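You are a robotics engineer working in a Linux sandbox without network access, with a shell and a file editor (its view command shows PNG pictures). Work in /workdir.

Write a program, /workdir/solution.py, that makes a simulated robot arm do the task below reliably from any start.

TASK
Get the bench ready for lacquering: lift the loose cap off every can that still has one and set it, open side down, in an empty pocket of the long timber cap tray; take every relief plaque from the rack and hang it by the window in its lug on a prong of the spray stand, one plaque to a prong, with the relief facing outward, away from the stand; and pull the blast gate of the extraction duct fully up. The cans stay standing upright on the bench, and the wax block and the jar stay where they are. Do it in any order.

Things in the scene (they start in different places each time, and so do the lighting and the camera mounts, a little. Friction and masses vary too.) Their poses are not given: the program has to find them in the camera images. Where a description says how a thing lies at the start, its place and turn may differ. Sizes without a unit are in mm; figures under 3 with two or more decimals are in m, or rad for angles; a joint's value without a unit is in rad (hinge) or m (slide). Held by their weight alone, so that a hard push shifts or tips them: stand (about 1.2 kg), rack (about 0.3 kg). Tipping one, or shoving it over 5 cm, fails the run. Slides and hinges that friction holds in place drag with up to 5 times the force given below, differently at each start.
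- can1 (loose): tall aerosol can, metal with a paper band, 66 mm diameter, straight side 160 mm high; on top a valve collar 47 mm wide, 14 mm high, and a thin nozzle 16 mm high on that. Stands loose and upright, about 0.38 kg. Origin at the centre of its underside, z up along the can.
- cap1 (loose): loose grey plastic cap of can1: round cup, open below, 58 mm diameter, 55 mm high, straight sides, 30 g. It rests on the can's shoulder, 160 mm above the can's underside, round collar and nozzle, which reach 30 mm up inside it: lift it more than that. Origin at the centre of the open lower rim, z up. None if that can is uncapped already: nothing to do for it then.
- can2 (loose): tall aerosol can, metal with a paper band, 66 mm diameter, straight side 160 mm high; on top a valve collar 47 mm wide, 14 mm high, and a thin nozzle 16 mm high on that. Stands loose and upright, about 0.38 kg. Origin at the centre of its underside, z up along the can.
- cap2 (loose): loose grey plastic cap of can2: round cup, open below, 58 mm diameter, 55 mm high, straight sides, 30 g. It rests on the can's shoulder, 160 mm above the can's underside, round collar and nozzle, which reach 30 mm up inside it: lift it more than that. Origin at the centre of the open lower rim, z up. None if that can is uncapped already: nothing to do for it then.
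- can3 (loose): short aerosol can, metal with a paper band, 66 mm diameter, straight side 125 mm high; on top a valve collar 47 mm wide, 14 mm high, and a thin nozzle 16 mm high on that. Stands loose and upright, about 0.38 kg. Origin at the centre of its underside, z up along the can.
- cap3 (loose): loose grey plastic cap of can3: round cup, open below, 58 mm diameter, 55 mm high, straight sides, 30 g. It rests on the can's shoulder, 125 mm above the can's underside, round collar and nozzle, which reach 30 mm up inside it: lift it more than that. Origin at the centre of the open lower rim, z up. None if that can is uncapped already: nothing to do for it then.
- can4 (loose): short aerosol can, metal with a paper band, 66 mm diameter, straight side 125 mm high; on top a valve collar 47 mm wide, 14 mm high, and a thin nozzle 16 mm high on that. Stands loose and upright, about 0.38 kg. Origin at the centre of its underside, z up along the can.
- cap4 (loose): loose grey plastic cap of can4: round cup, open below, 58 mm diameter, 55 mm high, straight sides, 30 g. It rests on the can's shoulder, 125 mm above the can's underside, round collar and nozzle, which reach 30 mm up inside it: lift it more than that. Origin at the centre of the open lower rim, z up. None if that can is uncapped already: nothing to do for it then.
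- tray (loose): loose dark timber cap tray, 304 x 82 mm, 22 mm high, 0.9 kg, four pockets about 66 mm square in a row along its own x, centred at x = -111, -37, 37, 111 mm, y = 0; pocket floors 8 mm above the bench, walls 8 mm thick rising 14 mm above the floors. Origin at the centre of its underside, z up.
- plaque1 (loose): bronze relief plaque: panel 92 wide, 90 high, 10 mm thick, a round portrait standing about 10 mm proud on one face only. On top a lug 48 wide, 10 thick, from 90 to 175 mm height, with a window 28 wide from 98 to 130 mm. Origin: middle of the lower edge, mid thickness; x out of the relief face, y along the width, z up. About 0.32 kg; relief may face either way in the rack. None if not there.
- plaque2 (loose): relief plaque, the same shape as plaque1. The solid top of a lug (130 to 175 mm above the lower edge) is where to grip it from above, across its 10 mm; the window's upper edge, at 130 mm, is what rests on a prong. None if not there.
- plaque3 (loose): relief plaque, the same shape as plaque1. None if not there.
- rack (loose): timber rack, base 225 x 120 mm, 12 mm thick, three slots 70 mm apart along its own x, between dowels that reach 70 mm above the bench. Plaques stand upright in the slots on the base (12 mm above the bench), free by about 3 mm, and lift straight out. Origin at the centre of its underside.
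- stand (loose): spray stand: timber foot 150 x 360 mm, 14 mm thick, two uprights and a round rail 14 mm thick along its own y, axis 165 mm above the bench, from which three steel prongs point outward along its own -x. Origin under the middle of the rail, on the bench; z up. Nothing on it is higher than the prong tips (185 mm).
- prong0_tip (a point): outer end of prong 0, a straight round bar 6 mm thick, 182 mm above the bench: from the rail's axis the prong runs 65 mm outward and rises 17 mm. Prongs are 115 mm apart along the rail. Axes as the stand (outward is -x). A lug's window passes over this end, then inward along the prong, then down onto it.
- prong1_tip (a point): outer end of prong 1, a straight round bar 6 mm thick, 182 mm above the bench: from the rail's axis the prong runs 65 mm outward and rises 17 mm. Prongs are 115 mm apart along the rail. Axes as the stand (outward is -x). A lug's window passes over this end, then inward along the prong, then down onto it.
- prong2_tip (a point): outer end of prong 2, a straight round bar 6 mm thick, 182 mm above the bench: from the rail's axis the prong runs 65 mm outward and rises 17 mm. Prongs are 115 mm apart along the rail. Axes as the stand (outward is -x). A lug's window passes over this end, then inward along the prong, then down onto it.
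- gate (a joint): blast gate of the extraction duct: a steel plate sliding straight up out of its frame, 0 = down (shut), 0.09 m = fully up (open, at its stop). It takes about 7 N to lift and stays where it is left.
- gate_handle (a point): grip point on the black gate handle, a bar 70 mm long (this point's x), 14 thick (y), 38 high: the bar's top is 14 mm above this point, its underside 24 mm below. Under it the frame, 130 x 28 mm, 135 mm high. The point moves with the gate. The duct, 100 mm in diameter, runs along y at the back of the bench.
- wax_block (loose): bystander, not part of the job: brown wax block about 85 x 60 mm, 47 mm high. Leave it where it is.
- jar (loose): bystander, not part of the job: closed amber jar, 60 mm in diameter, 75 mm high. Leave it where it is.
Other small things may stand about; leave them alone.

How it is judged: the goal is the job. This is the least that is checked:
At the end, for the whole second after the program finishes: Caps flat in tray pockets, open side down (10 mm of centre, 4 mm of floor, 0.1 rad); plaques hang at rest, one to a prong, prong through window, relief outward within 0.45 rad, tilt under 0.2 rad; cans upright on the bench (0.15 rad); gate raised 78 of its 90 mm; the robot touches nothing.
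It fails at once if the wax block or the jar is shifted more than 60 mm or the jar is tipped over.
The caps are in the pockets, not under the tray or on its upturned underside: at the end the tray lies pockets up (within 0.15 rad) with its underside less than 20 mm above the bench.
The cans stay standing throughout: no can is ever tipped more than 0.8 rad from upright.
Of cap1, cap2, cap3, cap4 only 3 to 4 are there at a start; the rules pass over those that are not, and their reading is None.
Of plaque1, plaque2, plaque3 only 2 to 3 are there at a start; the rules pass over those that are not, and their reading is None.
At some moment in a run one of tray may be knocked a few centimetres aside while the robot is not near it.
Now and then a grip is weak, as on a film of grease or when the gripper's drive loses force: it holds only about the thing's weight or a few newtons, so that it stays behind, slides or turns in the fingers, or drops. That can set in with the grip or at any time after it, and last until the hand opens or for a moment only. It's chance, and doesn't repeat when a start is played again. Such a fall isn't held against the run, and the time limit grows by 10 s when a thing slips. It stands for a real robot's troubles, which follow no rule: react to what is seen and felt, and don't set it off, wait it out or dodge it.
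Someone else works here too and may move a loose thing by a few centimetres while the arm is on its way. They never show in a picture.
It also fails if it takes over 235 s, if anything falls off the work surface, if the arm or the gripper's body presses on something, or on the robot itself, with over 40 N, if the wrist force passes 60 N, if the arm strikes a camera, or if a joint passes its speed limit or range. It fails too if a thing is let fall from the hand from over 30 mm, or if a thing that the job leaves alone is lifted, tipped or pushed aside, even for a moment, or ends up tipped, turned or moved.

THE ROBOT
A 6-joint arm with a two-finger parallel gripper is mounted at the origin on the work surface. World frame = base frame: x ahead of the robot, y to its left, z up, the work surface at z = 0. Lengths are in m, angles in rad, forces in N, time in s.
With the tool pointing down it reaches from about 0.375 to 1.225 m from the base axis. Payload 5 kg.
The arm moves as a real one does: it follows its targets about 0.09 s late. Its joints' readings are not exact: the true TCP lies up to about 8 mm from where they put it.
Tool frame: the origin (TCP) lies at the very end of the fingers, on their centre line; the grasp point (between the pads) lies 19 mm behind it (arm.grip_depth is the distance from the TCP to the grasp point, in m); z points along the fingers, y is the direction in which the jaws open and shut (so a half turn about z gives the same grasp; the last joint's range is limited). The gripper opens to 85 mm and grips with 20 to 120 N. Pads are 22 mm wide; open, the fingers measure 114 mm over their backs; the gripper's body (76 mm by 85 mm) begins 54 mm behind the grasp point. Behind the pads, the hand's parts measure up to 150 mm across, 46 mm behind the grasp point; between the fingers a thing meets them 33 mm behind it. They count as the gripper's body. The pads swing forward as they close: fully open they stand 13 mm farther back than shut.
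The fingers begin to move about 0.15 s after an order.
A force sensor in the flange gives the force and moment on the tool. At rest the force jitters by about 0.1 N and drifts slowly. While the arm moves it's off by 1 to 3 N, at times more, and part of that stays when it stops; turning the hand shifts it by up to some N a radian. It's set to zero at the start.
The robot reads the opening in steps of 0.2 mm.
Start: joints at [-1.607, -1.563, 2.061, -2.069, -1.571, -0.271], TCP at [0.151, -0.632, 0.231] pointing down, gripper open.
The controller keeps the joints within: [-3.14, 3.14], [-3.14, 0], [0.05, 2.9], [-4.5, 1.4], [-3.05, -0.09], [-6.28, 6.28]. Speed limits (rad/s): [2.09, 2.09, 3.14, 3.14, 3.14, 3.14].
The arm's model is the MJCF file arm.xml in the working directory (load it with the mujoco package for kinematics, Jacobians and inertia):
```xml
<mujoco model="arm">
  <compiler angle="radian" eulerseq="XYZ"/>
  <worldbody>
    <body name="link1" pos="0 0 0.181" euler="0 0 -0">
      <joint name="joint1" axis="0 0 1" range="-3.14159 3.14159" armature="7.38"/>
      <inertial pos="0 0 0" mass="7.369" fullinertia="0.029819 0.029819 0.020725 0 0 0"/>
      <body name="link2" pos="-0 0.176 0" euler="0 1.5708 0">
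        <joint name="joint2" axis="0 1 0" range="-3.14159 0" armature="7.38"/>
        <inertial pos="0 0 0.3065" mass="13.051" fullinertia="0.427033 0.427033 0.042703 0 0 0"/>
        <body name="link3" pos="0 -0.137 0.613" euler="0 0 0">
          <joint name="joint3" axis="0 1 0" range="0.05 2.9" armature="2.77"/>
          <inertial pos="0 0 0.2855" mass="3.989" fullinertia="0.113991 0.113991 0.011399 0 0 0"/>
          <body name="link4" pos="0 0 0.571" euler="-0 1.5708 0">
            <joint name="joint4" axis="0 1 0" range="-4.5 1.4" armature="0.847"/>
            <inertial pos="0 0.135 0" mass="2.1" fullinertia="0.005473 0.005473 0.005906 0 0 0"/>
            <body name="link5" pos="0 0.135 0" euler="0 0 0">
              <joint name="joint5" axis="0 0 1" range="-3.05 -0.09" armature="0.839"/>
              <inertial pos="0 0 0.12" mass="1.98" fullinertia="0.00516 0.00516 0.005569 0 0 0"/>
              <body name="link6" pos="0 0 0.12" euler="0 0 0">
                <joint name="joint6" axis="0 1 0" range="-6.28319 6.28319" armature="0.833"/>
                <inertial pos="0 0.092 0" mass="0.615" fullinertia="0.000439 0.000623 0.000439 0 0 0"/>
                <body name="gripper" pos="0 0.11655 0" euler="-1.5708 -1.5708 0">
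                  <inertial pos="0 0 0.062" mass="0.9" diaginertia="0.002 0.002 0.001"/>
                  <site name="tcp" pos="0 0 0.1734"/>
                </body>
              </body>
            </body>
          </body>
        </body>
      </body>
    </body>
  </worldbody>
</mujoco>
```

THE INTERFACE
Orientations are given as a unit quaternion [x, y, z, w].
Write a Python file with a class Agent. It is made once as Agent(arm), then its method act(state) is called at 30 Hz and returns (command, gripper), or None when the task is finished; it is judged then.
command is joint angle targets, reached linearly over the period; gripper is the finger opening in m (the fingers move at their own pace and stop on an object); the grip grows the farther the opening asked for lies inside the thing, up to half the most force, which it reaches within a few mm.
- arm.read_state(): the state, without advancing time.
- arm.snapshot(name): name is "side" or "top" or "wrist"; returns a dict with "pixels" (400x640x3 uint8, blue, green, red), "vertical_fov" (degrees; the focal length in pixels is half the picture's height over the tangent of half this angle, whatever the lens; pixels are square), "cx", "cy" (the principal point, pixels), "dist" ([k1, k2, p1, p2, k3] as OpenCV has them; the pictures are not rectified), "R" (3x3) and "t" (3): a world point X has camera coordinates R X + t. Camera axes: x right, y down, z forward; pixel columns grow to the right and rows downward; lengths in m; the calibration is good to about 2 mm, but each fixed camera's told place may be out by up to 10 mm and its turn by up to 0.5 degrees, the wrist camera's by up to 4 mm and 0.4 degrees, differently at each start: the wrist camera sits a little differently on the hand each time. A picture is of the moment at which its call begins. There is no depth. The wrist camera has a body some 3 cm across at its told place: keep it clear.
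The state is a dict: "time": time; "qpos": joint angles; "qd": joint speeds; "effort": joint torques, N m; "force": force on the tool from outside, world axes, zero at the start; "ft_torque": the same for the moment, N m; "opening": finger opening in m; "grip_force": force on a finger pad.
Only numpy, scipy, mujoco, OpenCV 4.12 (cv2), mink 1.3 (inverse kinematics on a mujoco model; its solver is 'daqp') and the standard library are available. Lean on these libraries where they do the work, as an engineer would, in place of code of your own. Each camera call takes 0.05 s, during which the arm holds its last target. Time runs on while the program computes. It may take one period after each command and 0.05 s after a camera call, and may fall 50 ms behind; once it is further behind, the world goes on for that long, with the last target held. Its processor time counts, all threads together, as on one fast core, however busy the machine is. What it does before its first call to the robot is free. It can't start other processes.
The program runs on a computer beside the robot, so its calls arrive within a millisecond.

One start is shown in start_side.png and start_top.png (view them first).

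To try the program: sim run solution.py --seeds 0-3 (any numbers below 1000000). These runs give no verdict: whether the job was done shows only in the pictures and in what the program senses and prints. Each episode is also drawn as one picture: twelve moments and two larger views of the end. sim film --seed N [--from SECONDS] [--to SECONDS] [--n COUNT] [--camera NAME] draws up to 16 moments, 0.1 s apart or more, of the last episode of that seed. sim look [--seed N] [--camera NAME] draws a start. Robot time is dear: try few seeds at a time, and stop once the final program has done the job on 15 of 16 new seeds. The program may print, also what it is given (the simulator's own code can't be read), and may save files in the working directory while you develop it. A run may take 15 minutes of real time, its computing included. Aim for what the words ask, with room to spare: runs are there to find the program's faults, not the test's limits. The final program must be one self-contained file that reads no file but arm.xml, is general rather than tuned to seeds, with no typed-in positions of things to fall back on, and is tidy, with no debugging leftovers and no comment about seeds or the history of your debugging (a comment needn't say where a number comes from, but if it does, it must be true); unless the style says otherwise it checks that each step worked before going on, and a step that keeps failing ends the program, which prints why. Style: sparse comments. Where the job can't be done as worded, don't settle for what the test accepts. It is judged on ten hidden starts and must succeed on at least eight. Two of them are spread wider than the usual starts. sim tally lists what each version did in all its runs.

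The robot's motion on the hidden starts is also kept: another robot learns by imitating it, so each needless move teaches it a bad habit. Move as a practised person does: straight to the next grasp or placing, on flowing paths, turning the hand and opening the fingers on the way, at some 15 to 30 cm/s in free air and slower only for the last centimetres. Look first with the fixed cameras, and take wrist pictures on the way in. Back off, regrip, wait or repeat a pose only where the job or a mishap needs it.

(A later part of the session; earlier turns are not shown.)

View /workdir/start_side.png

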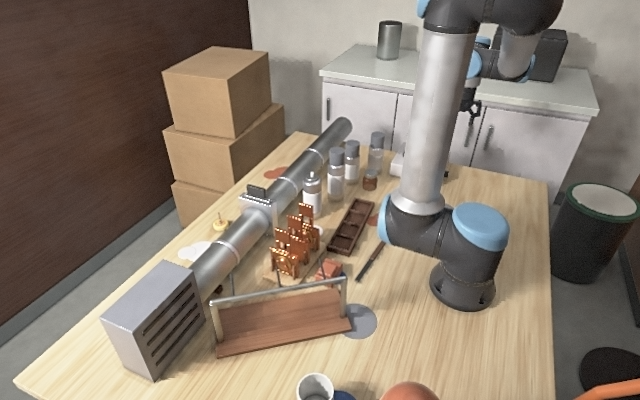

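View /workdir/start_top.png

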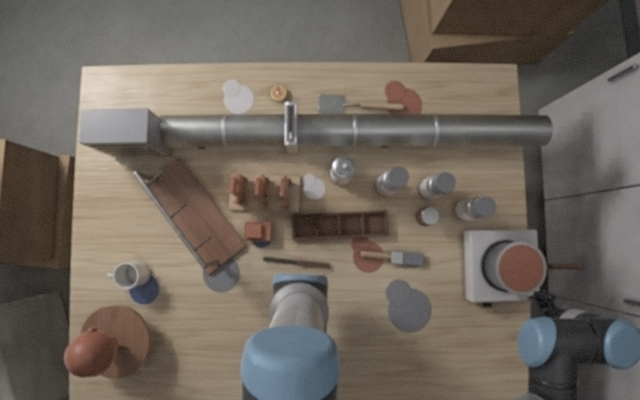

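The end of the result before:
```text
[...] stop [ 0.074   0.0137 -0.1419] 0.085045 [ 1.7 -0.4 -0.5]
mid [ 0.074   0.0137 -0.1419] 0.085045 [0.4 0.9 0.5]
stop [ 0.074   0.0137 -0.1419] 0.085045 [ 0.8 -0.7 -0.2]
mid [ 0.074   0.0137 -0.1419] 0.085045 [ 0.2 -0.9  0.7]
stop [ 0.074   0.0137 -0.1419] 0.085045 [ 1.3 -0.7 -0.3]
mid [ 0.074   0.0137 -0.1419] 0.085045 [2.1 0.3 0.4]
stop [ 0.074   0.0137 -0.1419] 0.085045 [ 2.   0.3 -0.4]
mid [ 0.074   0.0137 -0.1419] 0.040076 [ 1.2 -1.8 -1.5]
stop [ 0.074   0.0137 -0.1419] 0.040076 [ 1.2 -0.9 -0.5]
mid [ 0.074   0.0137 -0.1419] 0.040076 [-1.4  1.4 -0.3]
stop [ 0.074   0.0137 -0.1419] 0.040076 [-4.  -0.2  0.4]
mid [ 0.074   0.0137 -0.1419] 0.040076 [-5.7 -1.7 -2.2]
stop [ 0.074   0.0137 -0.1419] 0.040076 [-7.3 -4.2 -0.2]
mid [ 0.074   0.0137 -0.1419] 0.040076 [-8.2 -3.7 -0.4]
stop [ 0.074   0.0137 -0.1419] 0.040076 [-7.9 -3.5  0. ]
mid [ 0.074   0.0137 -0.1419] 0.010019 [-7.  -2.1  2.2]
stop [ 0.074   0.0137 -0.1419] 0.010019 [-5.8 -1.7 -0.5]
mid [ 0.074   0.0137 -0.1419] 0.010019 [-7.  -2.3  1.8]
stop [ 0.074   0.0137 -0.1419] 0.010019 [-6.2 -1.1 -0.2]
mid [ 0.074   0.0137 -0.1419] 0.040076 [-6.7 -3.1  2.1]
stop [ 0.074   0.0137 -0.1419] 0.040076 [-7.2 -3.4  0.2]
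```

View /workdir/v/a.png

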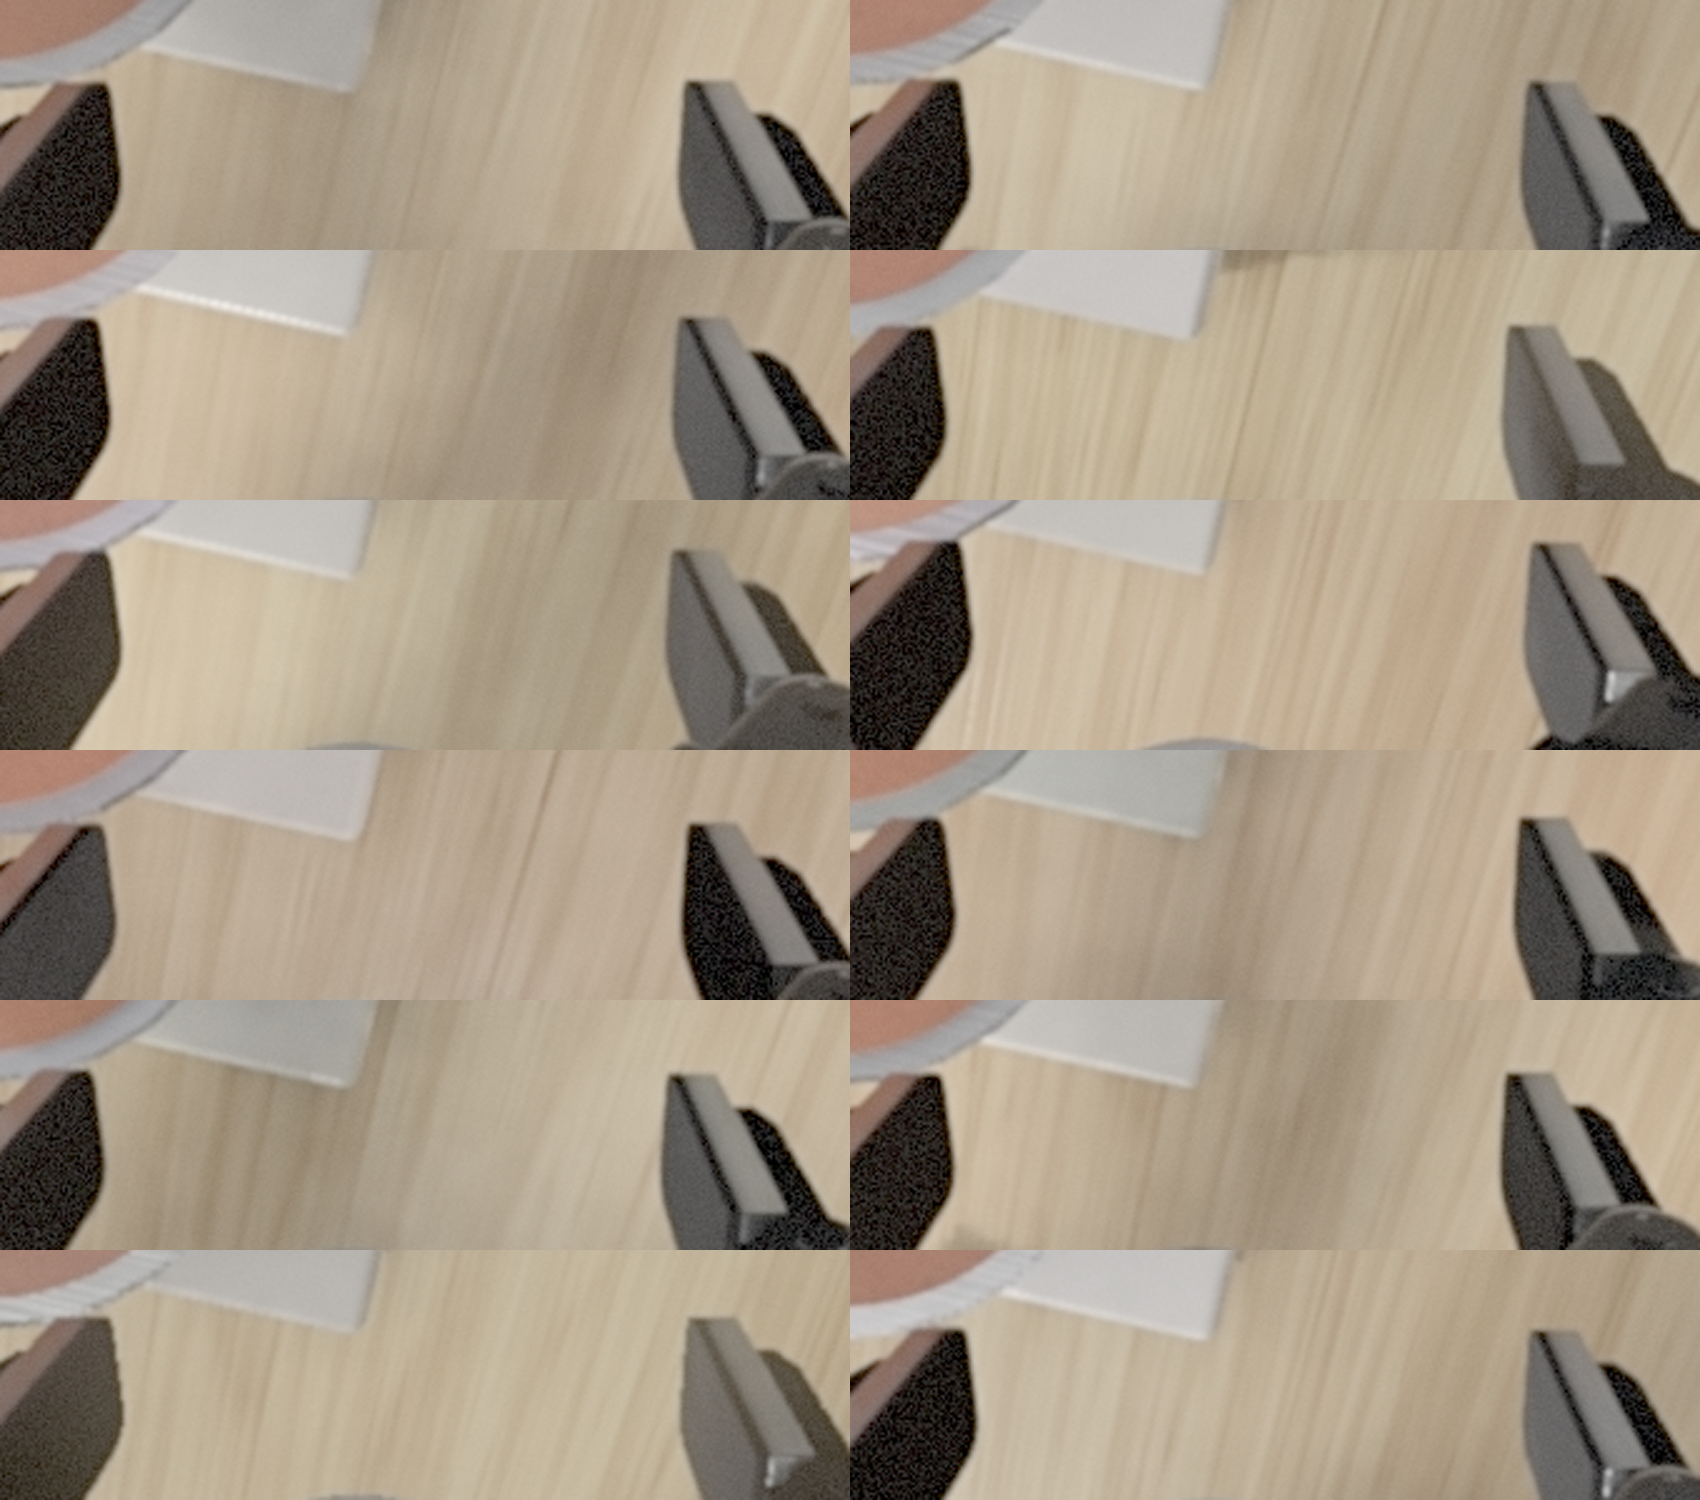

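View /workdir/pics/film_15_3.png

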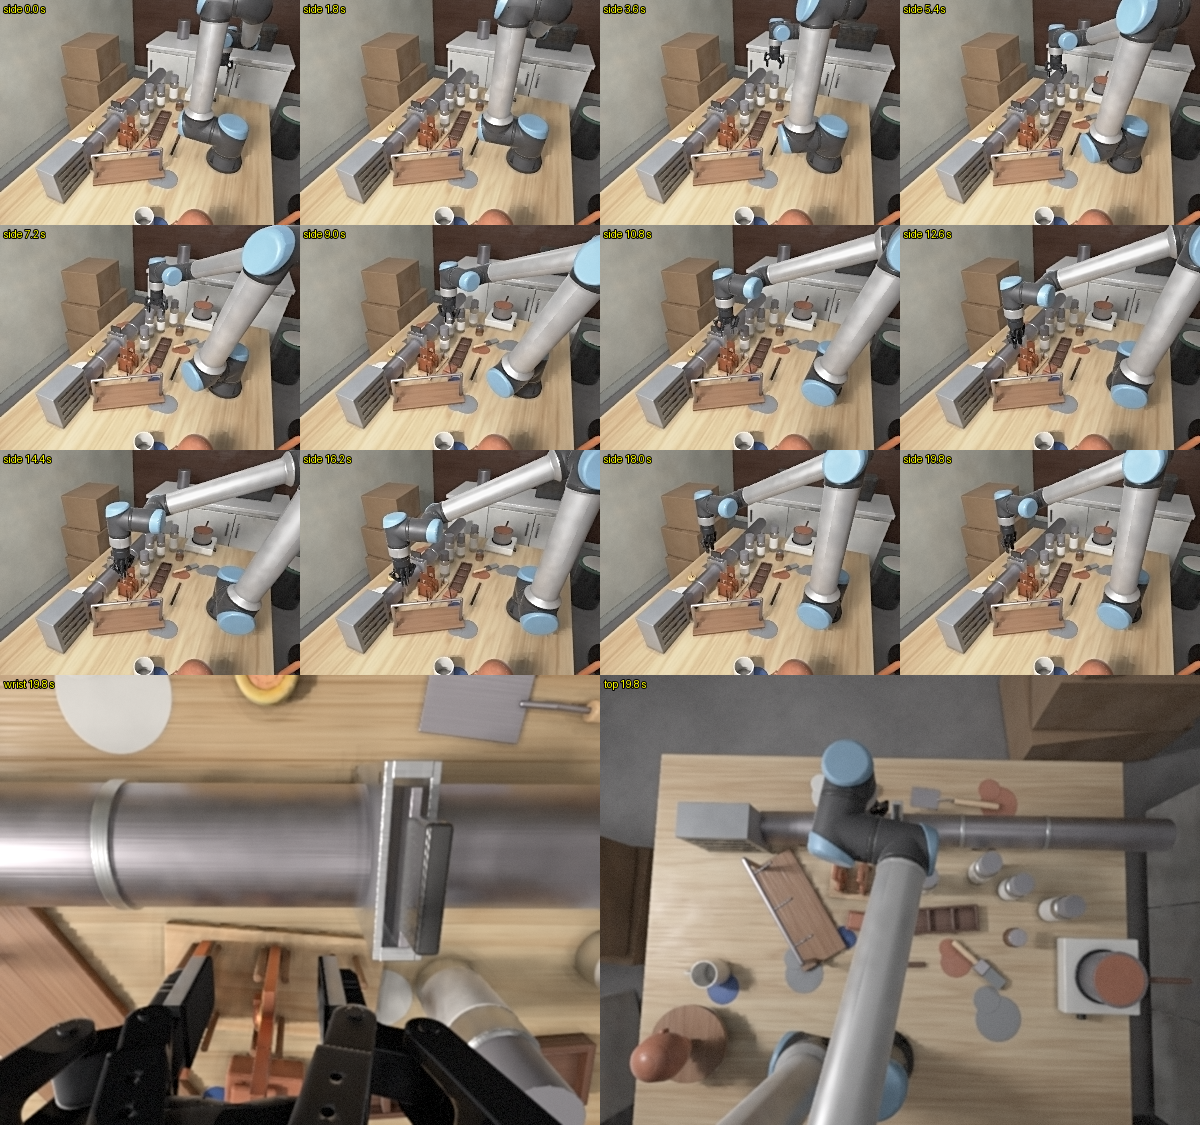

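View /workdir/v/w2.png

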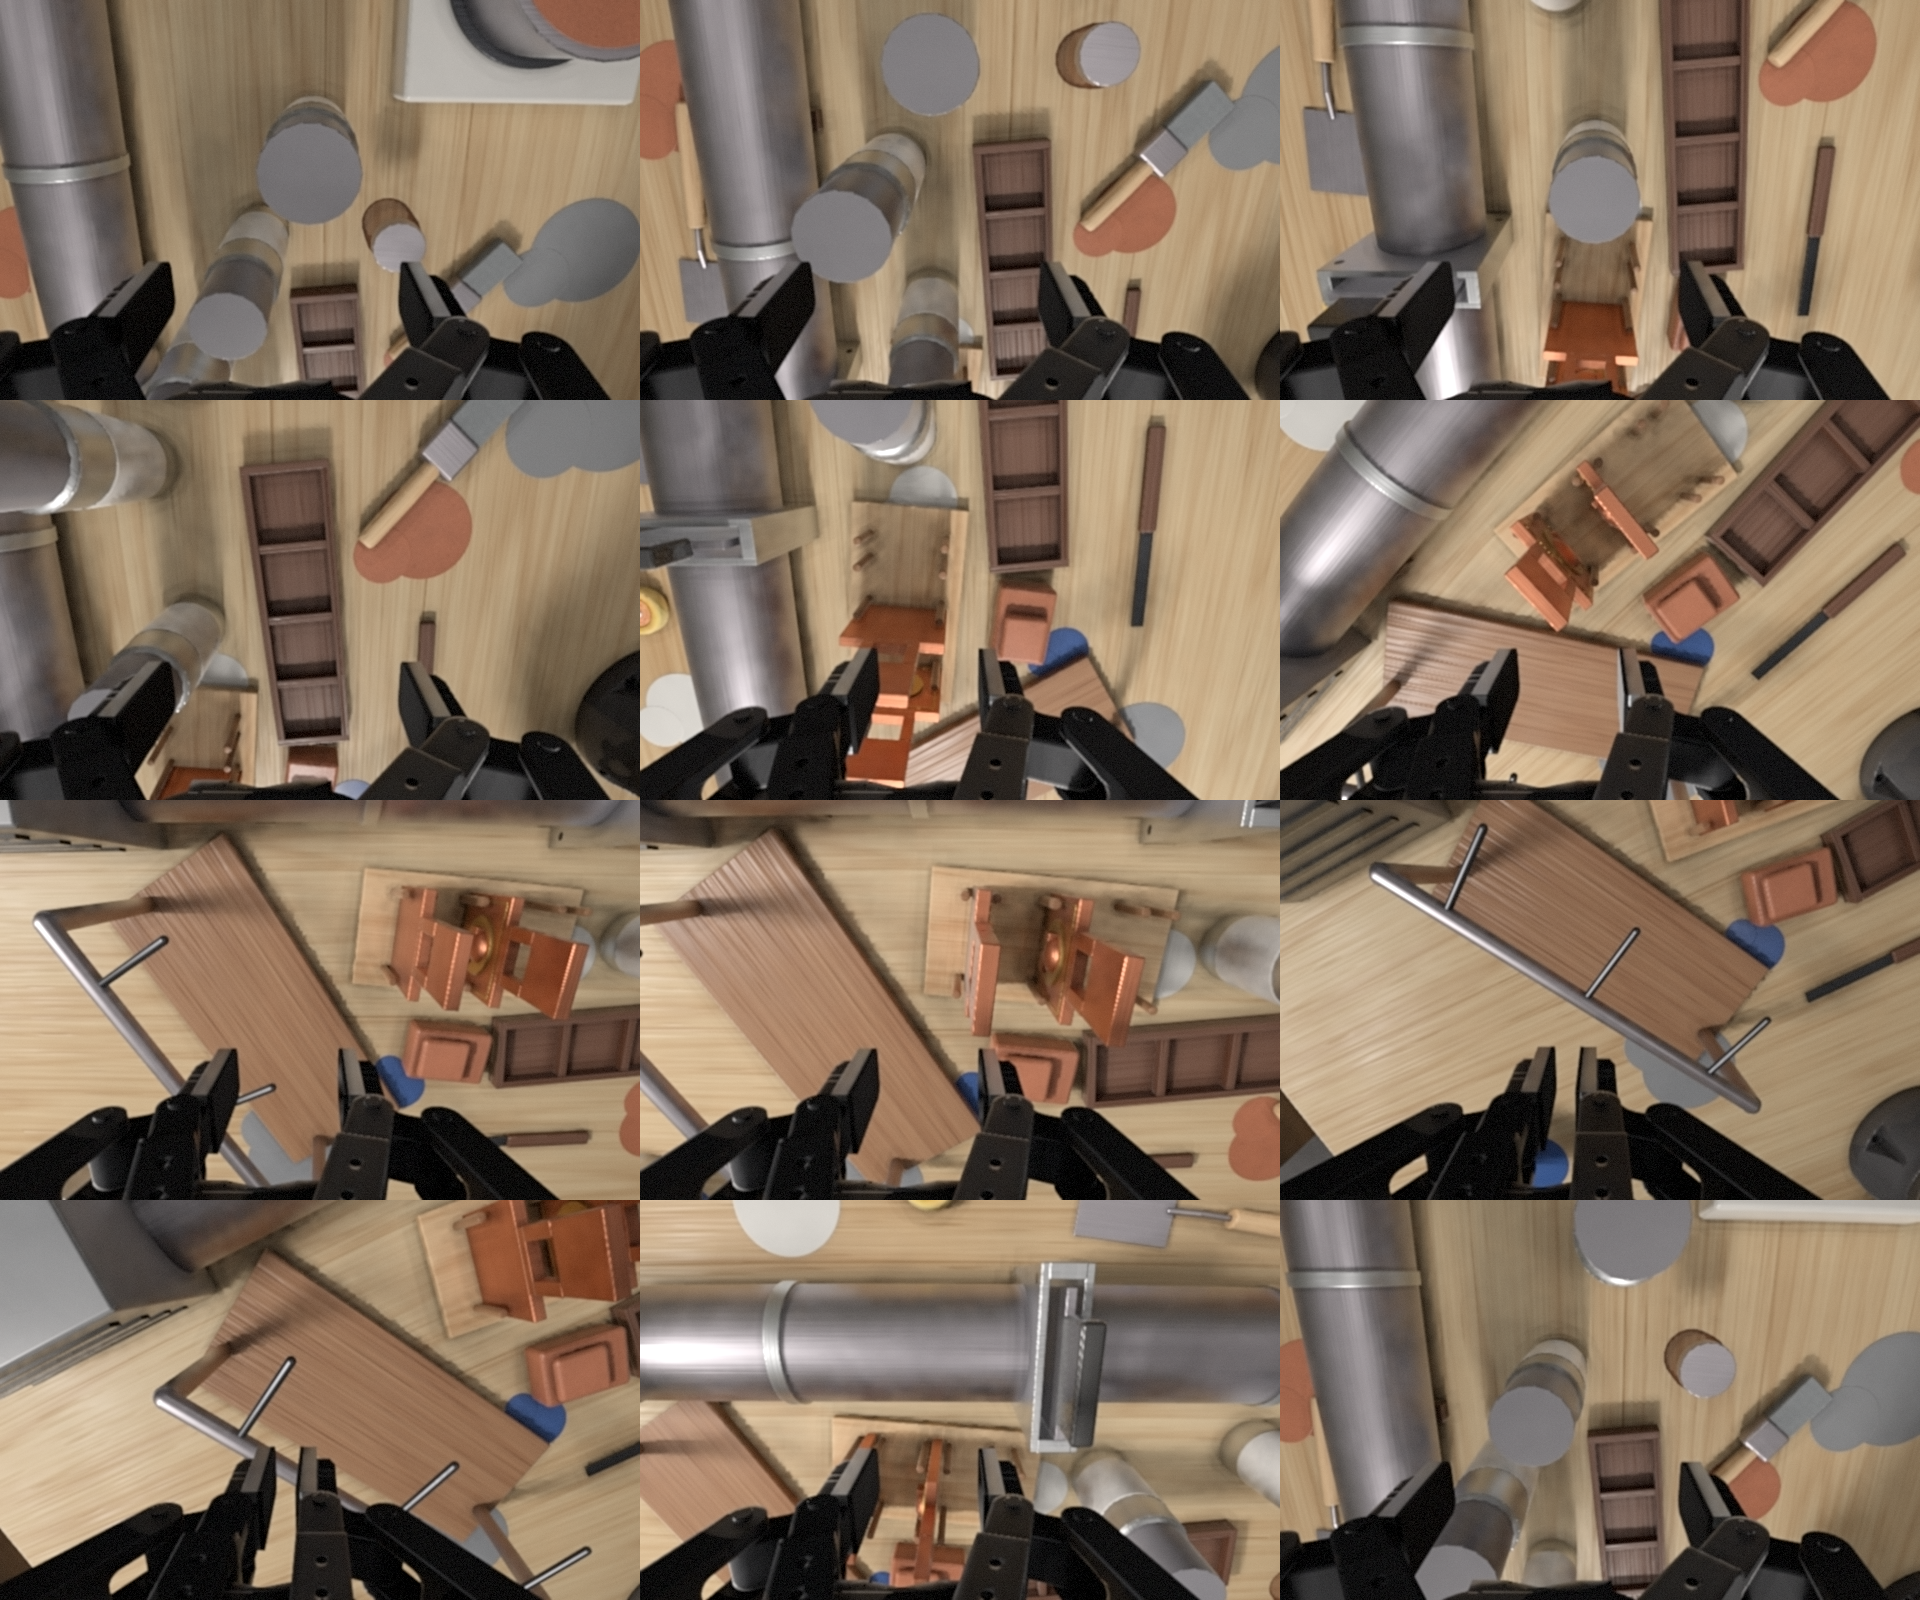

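```bash
cd /workdir; python -c "
import mujoco;print(mujoco.__version__);print(mujoco.mj_multiRay.__doc__)"
cat > t5.py <<'E'
import pickle,cv2,numpy as np
np.set_printoptions(precision=3,suppress=True,linewidth=200)
D=[pickle.load(open(f'data/s{i}.pkl','rb')) for i in range(12)]
def ch(p):
    l=np.log(np.asarray(p,float)+4);return np.array([l[2]-l[1],l[1]-l[0],l.mean()])
def proj(c,X):
    P=X@c['R'].T+c['t'];x=P[...,:2]/P[...,2:];r=(x**2).sum(-1,keepdims=True)
    f=200/np.tan(np.radians(c['vertical_fov']/2))
    return x*(1+c['dist'][0]*r)*f+[c['cx'],c['cy']]
g=np.stack(np.meshgrid(np.arange(.1,.9,.02),np.arange(-.6,.6,.02),[0]),-1).reshape(-1,3)
for d in D:
    o=[]
    for n in ('top','side'):
        uv=proj(d[n],g).astype(int).clip(0,[639,399]);o.append(ch(np.median(d[n]['pixels'][uv[:,1],uv[:,0]],0)))
    w=d['wrist']['pixels'];print(*o,ch(w[120:240,400:600].mean((0,1))),ch(w[40:70,250:290].mean((0,1))),ch(w[100:200,50:150].mean((0,1))))
pts={0:dict(bench=(6,450,60),cap=(0,290,130),tray=(1,350,70),foot=(6,130,150),lug=(6,490,200),lugtop=(6,392,220),panel=(4,270,260),wax=(6,500,0)),}
ims=[]
for k in range(3):
  L,S=pickle.load(open(f'data/v{k}.pkl','rb'))
  w=[l[3]['pixels'] for l in L if l[1]=='wrist' and l[0]=='stop']
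  print([ch(np.median(x.reshape(-1,3),0)) for x in w[::2]])
  x=cv2.resize(w[6][50:290,220:620],None,fx=1.5,fy=1.5,interpolation=cv2.INTER_CUBIC)
  l=np.log(x+4.);a=l[...,2]-l[...,1];b=l[...,1]-l[...,0]
  ims.append(np.hstack([x]+[cv2.applyColorMap(np.clip(v,0,255).astype('u1'),cv2.COLORMAP_TURBO) for v in (a*255,128+255*(b-a))]))
cv2.imwrite('v/a.png',np.vstack(ims))
E
python t5.py
```

View /workdir/v/a.png

```text
3.10.0
mj_multiRay(m: mujoco._structs.MjModel, d: mujoco._structs.MjData, pnt: typing.Annotated[numpy.typing.NDArray[numpy.float64], "[3, 1]"], vec: typing.Annotated[numpy.typing.NDArray[numpy.float64], "[m, 1]"], geomgroup: typing.Annotated[numpy.typing.NDArray[numpy.uint8], "[6, 1]"] | None, flg_static: bool, bodyexclude: typing.SupportsInt | typing.SupportsIndex, geomid: typing.Annotated[numpy.typing.NDArray[numpy.int32], "[m, 1]", "flags.writeable"], dist: typing.Annotated[numpy.typing.NDArray[numpy.float64], "[m, 1]", "flags.writeable"], normal: typing.Annotated[numpy.typing.NDArray[numpy.float64], "[m, 1]", "flags.writeable"] | None, nray: typing.SupportsInt | typing.SupportsIndex, cutoff: typing.SupportsFloat | typing.SupportsIndex) -> None

Intersect multiple rays emanating from a single point, compute normals if given. Similar semantics to mj_ray, but vec, normal and dist are arrays. Geoms further than cutoff are ignored.

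[0.134 0.112 4.89 ] [0.134 0.139 4.982] [0.155 0.252 4.932] [0.029 0.037 4.909] [0.445 0.251 4.507]
[0.104 0.106 4.778] [0.175 0.137 5.036] [0.143 0.255 4.804] [0.03  0.028 4.827] [0.461 0.248 4.551]
[0.119 0.123 4.866] [0.142 0.119 5.025] [0.169 0.264 4.798] [0.034 0.044 4.843] [0.42  0.242 4.668]
[0.07  0.116 4.905] [0.126 0.116 4.41 ] [0.123 0.264 4.902] [0.036 0.019 4.776] [0.405 0.182 4.647]
[0.125 0.125 4.852] [0.151 0.161 4.945] [0.155 0.282 4.832] [0.034 0.048 4.765] [0.457 0.201 4.601]
[0.103 0.105 4.787] [0.125 0.105 5.017] [0.168 0.25  4.899] [0.038 0.051 4.677] [0.431 0.258 4.638]
[0.134 0.103 4.729] [0.129 0.131 4.901] [0.174 0.238 4.842] [0.051 0.04  4.958] [0.485 0.248 4.583]
[0.125 0.107 4.858] [0.103 0.122 4.991] [0.185 0.249 4.922] [0.005 0.064 4.875] [0.45  0.254 4.643]
[0.104 0.106 4.778] [0.1   0.142 5.073] [0.133 0.24  4.948] [0.015 0.069 4.874] [0.451 0.28  4.564]
[0.119 0.097 4.786] [0.109 0.123 4.64 ] [0.155 0.254 4.925] [0.031 0.051 4.888] [0.478 0.28  4.572]
[0.096 0.102 4.858] [0.123 0.123 4.927] [0.133 0.268 4.88 ] [0.029 0.037 4.724] [0.435 0.227 4.448]
[0.097 0.141 4.905] [0.159 0.106 5.055] [0.146 0.252 4.796] [0.029 0.019 4.84 ] [0.456 0.23  4.532]
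[array([0.129, 0.129, 4.754]), array([0.091, 0.091, 4.745]), array([0.11 , 0.168, 4.84 ]), array([0.267, 0.235, 4.831]), array([0.268, 0.182, 4.765]), array([0.11 , 0.153, 4.773])]
[array([0.088, 0.134, 4.772]), array([0.108, 0.158, 4.795]), array([0.085, 0.152, 4.883]), array([0.244, 0.247, 4.653]), array([0.229, 0.237, 4.689]), array([0.127, 0.107, 4.777])]
[array([0.106, 0.148, 4.74 ]), array([0.143, 0.129, 4.825]), array([0.12 , 0.154, 4.879]), array([0.248, 0.231, 4.801]), array([0.235, 0.217, 4.734]), array([0.128, 0.137, 4.825])]
```

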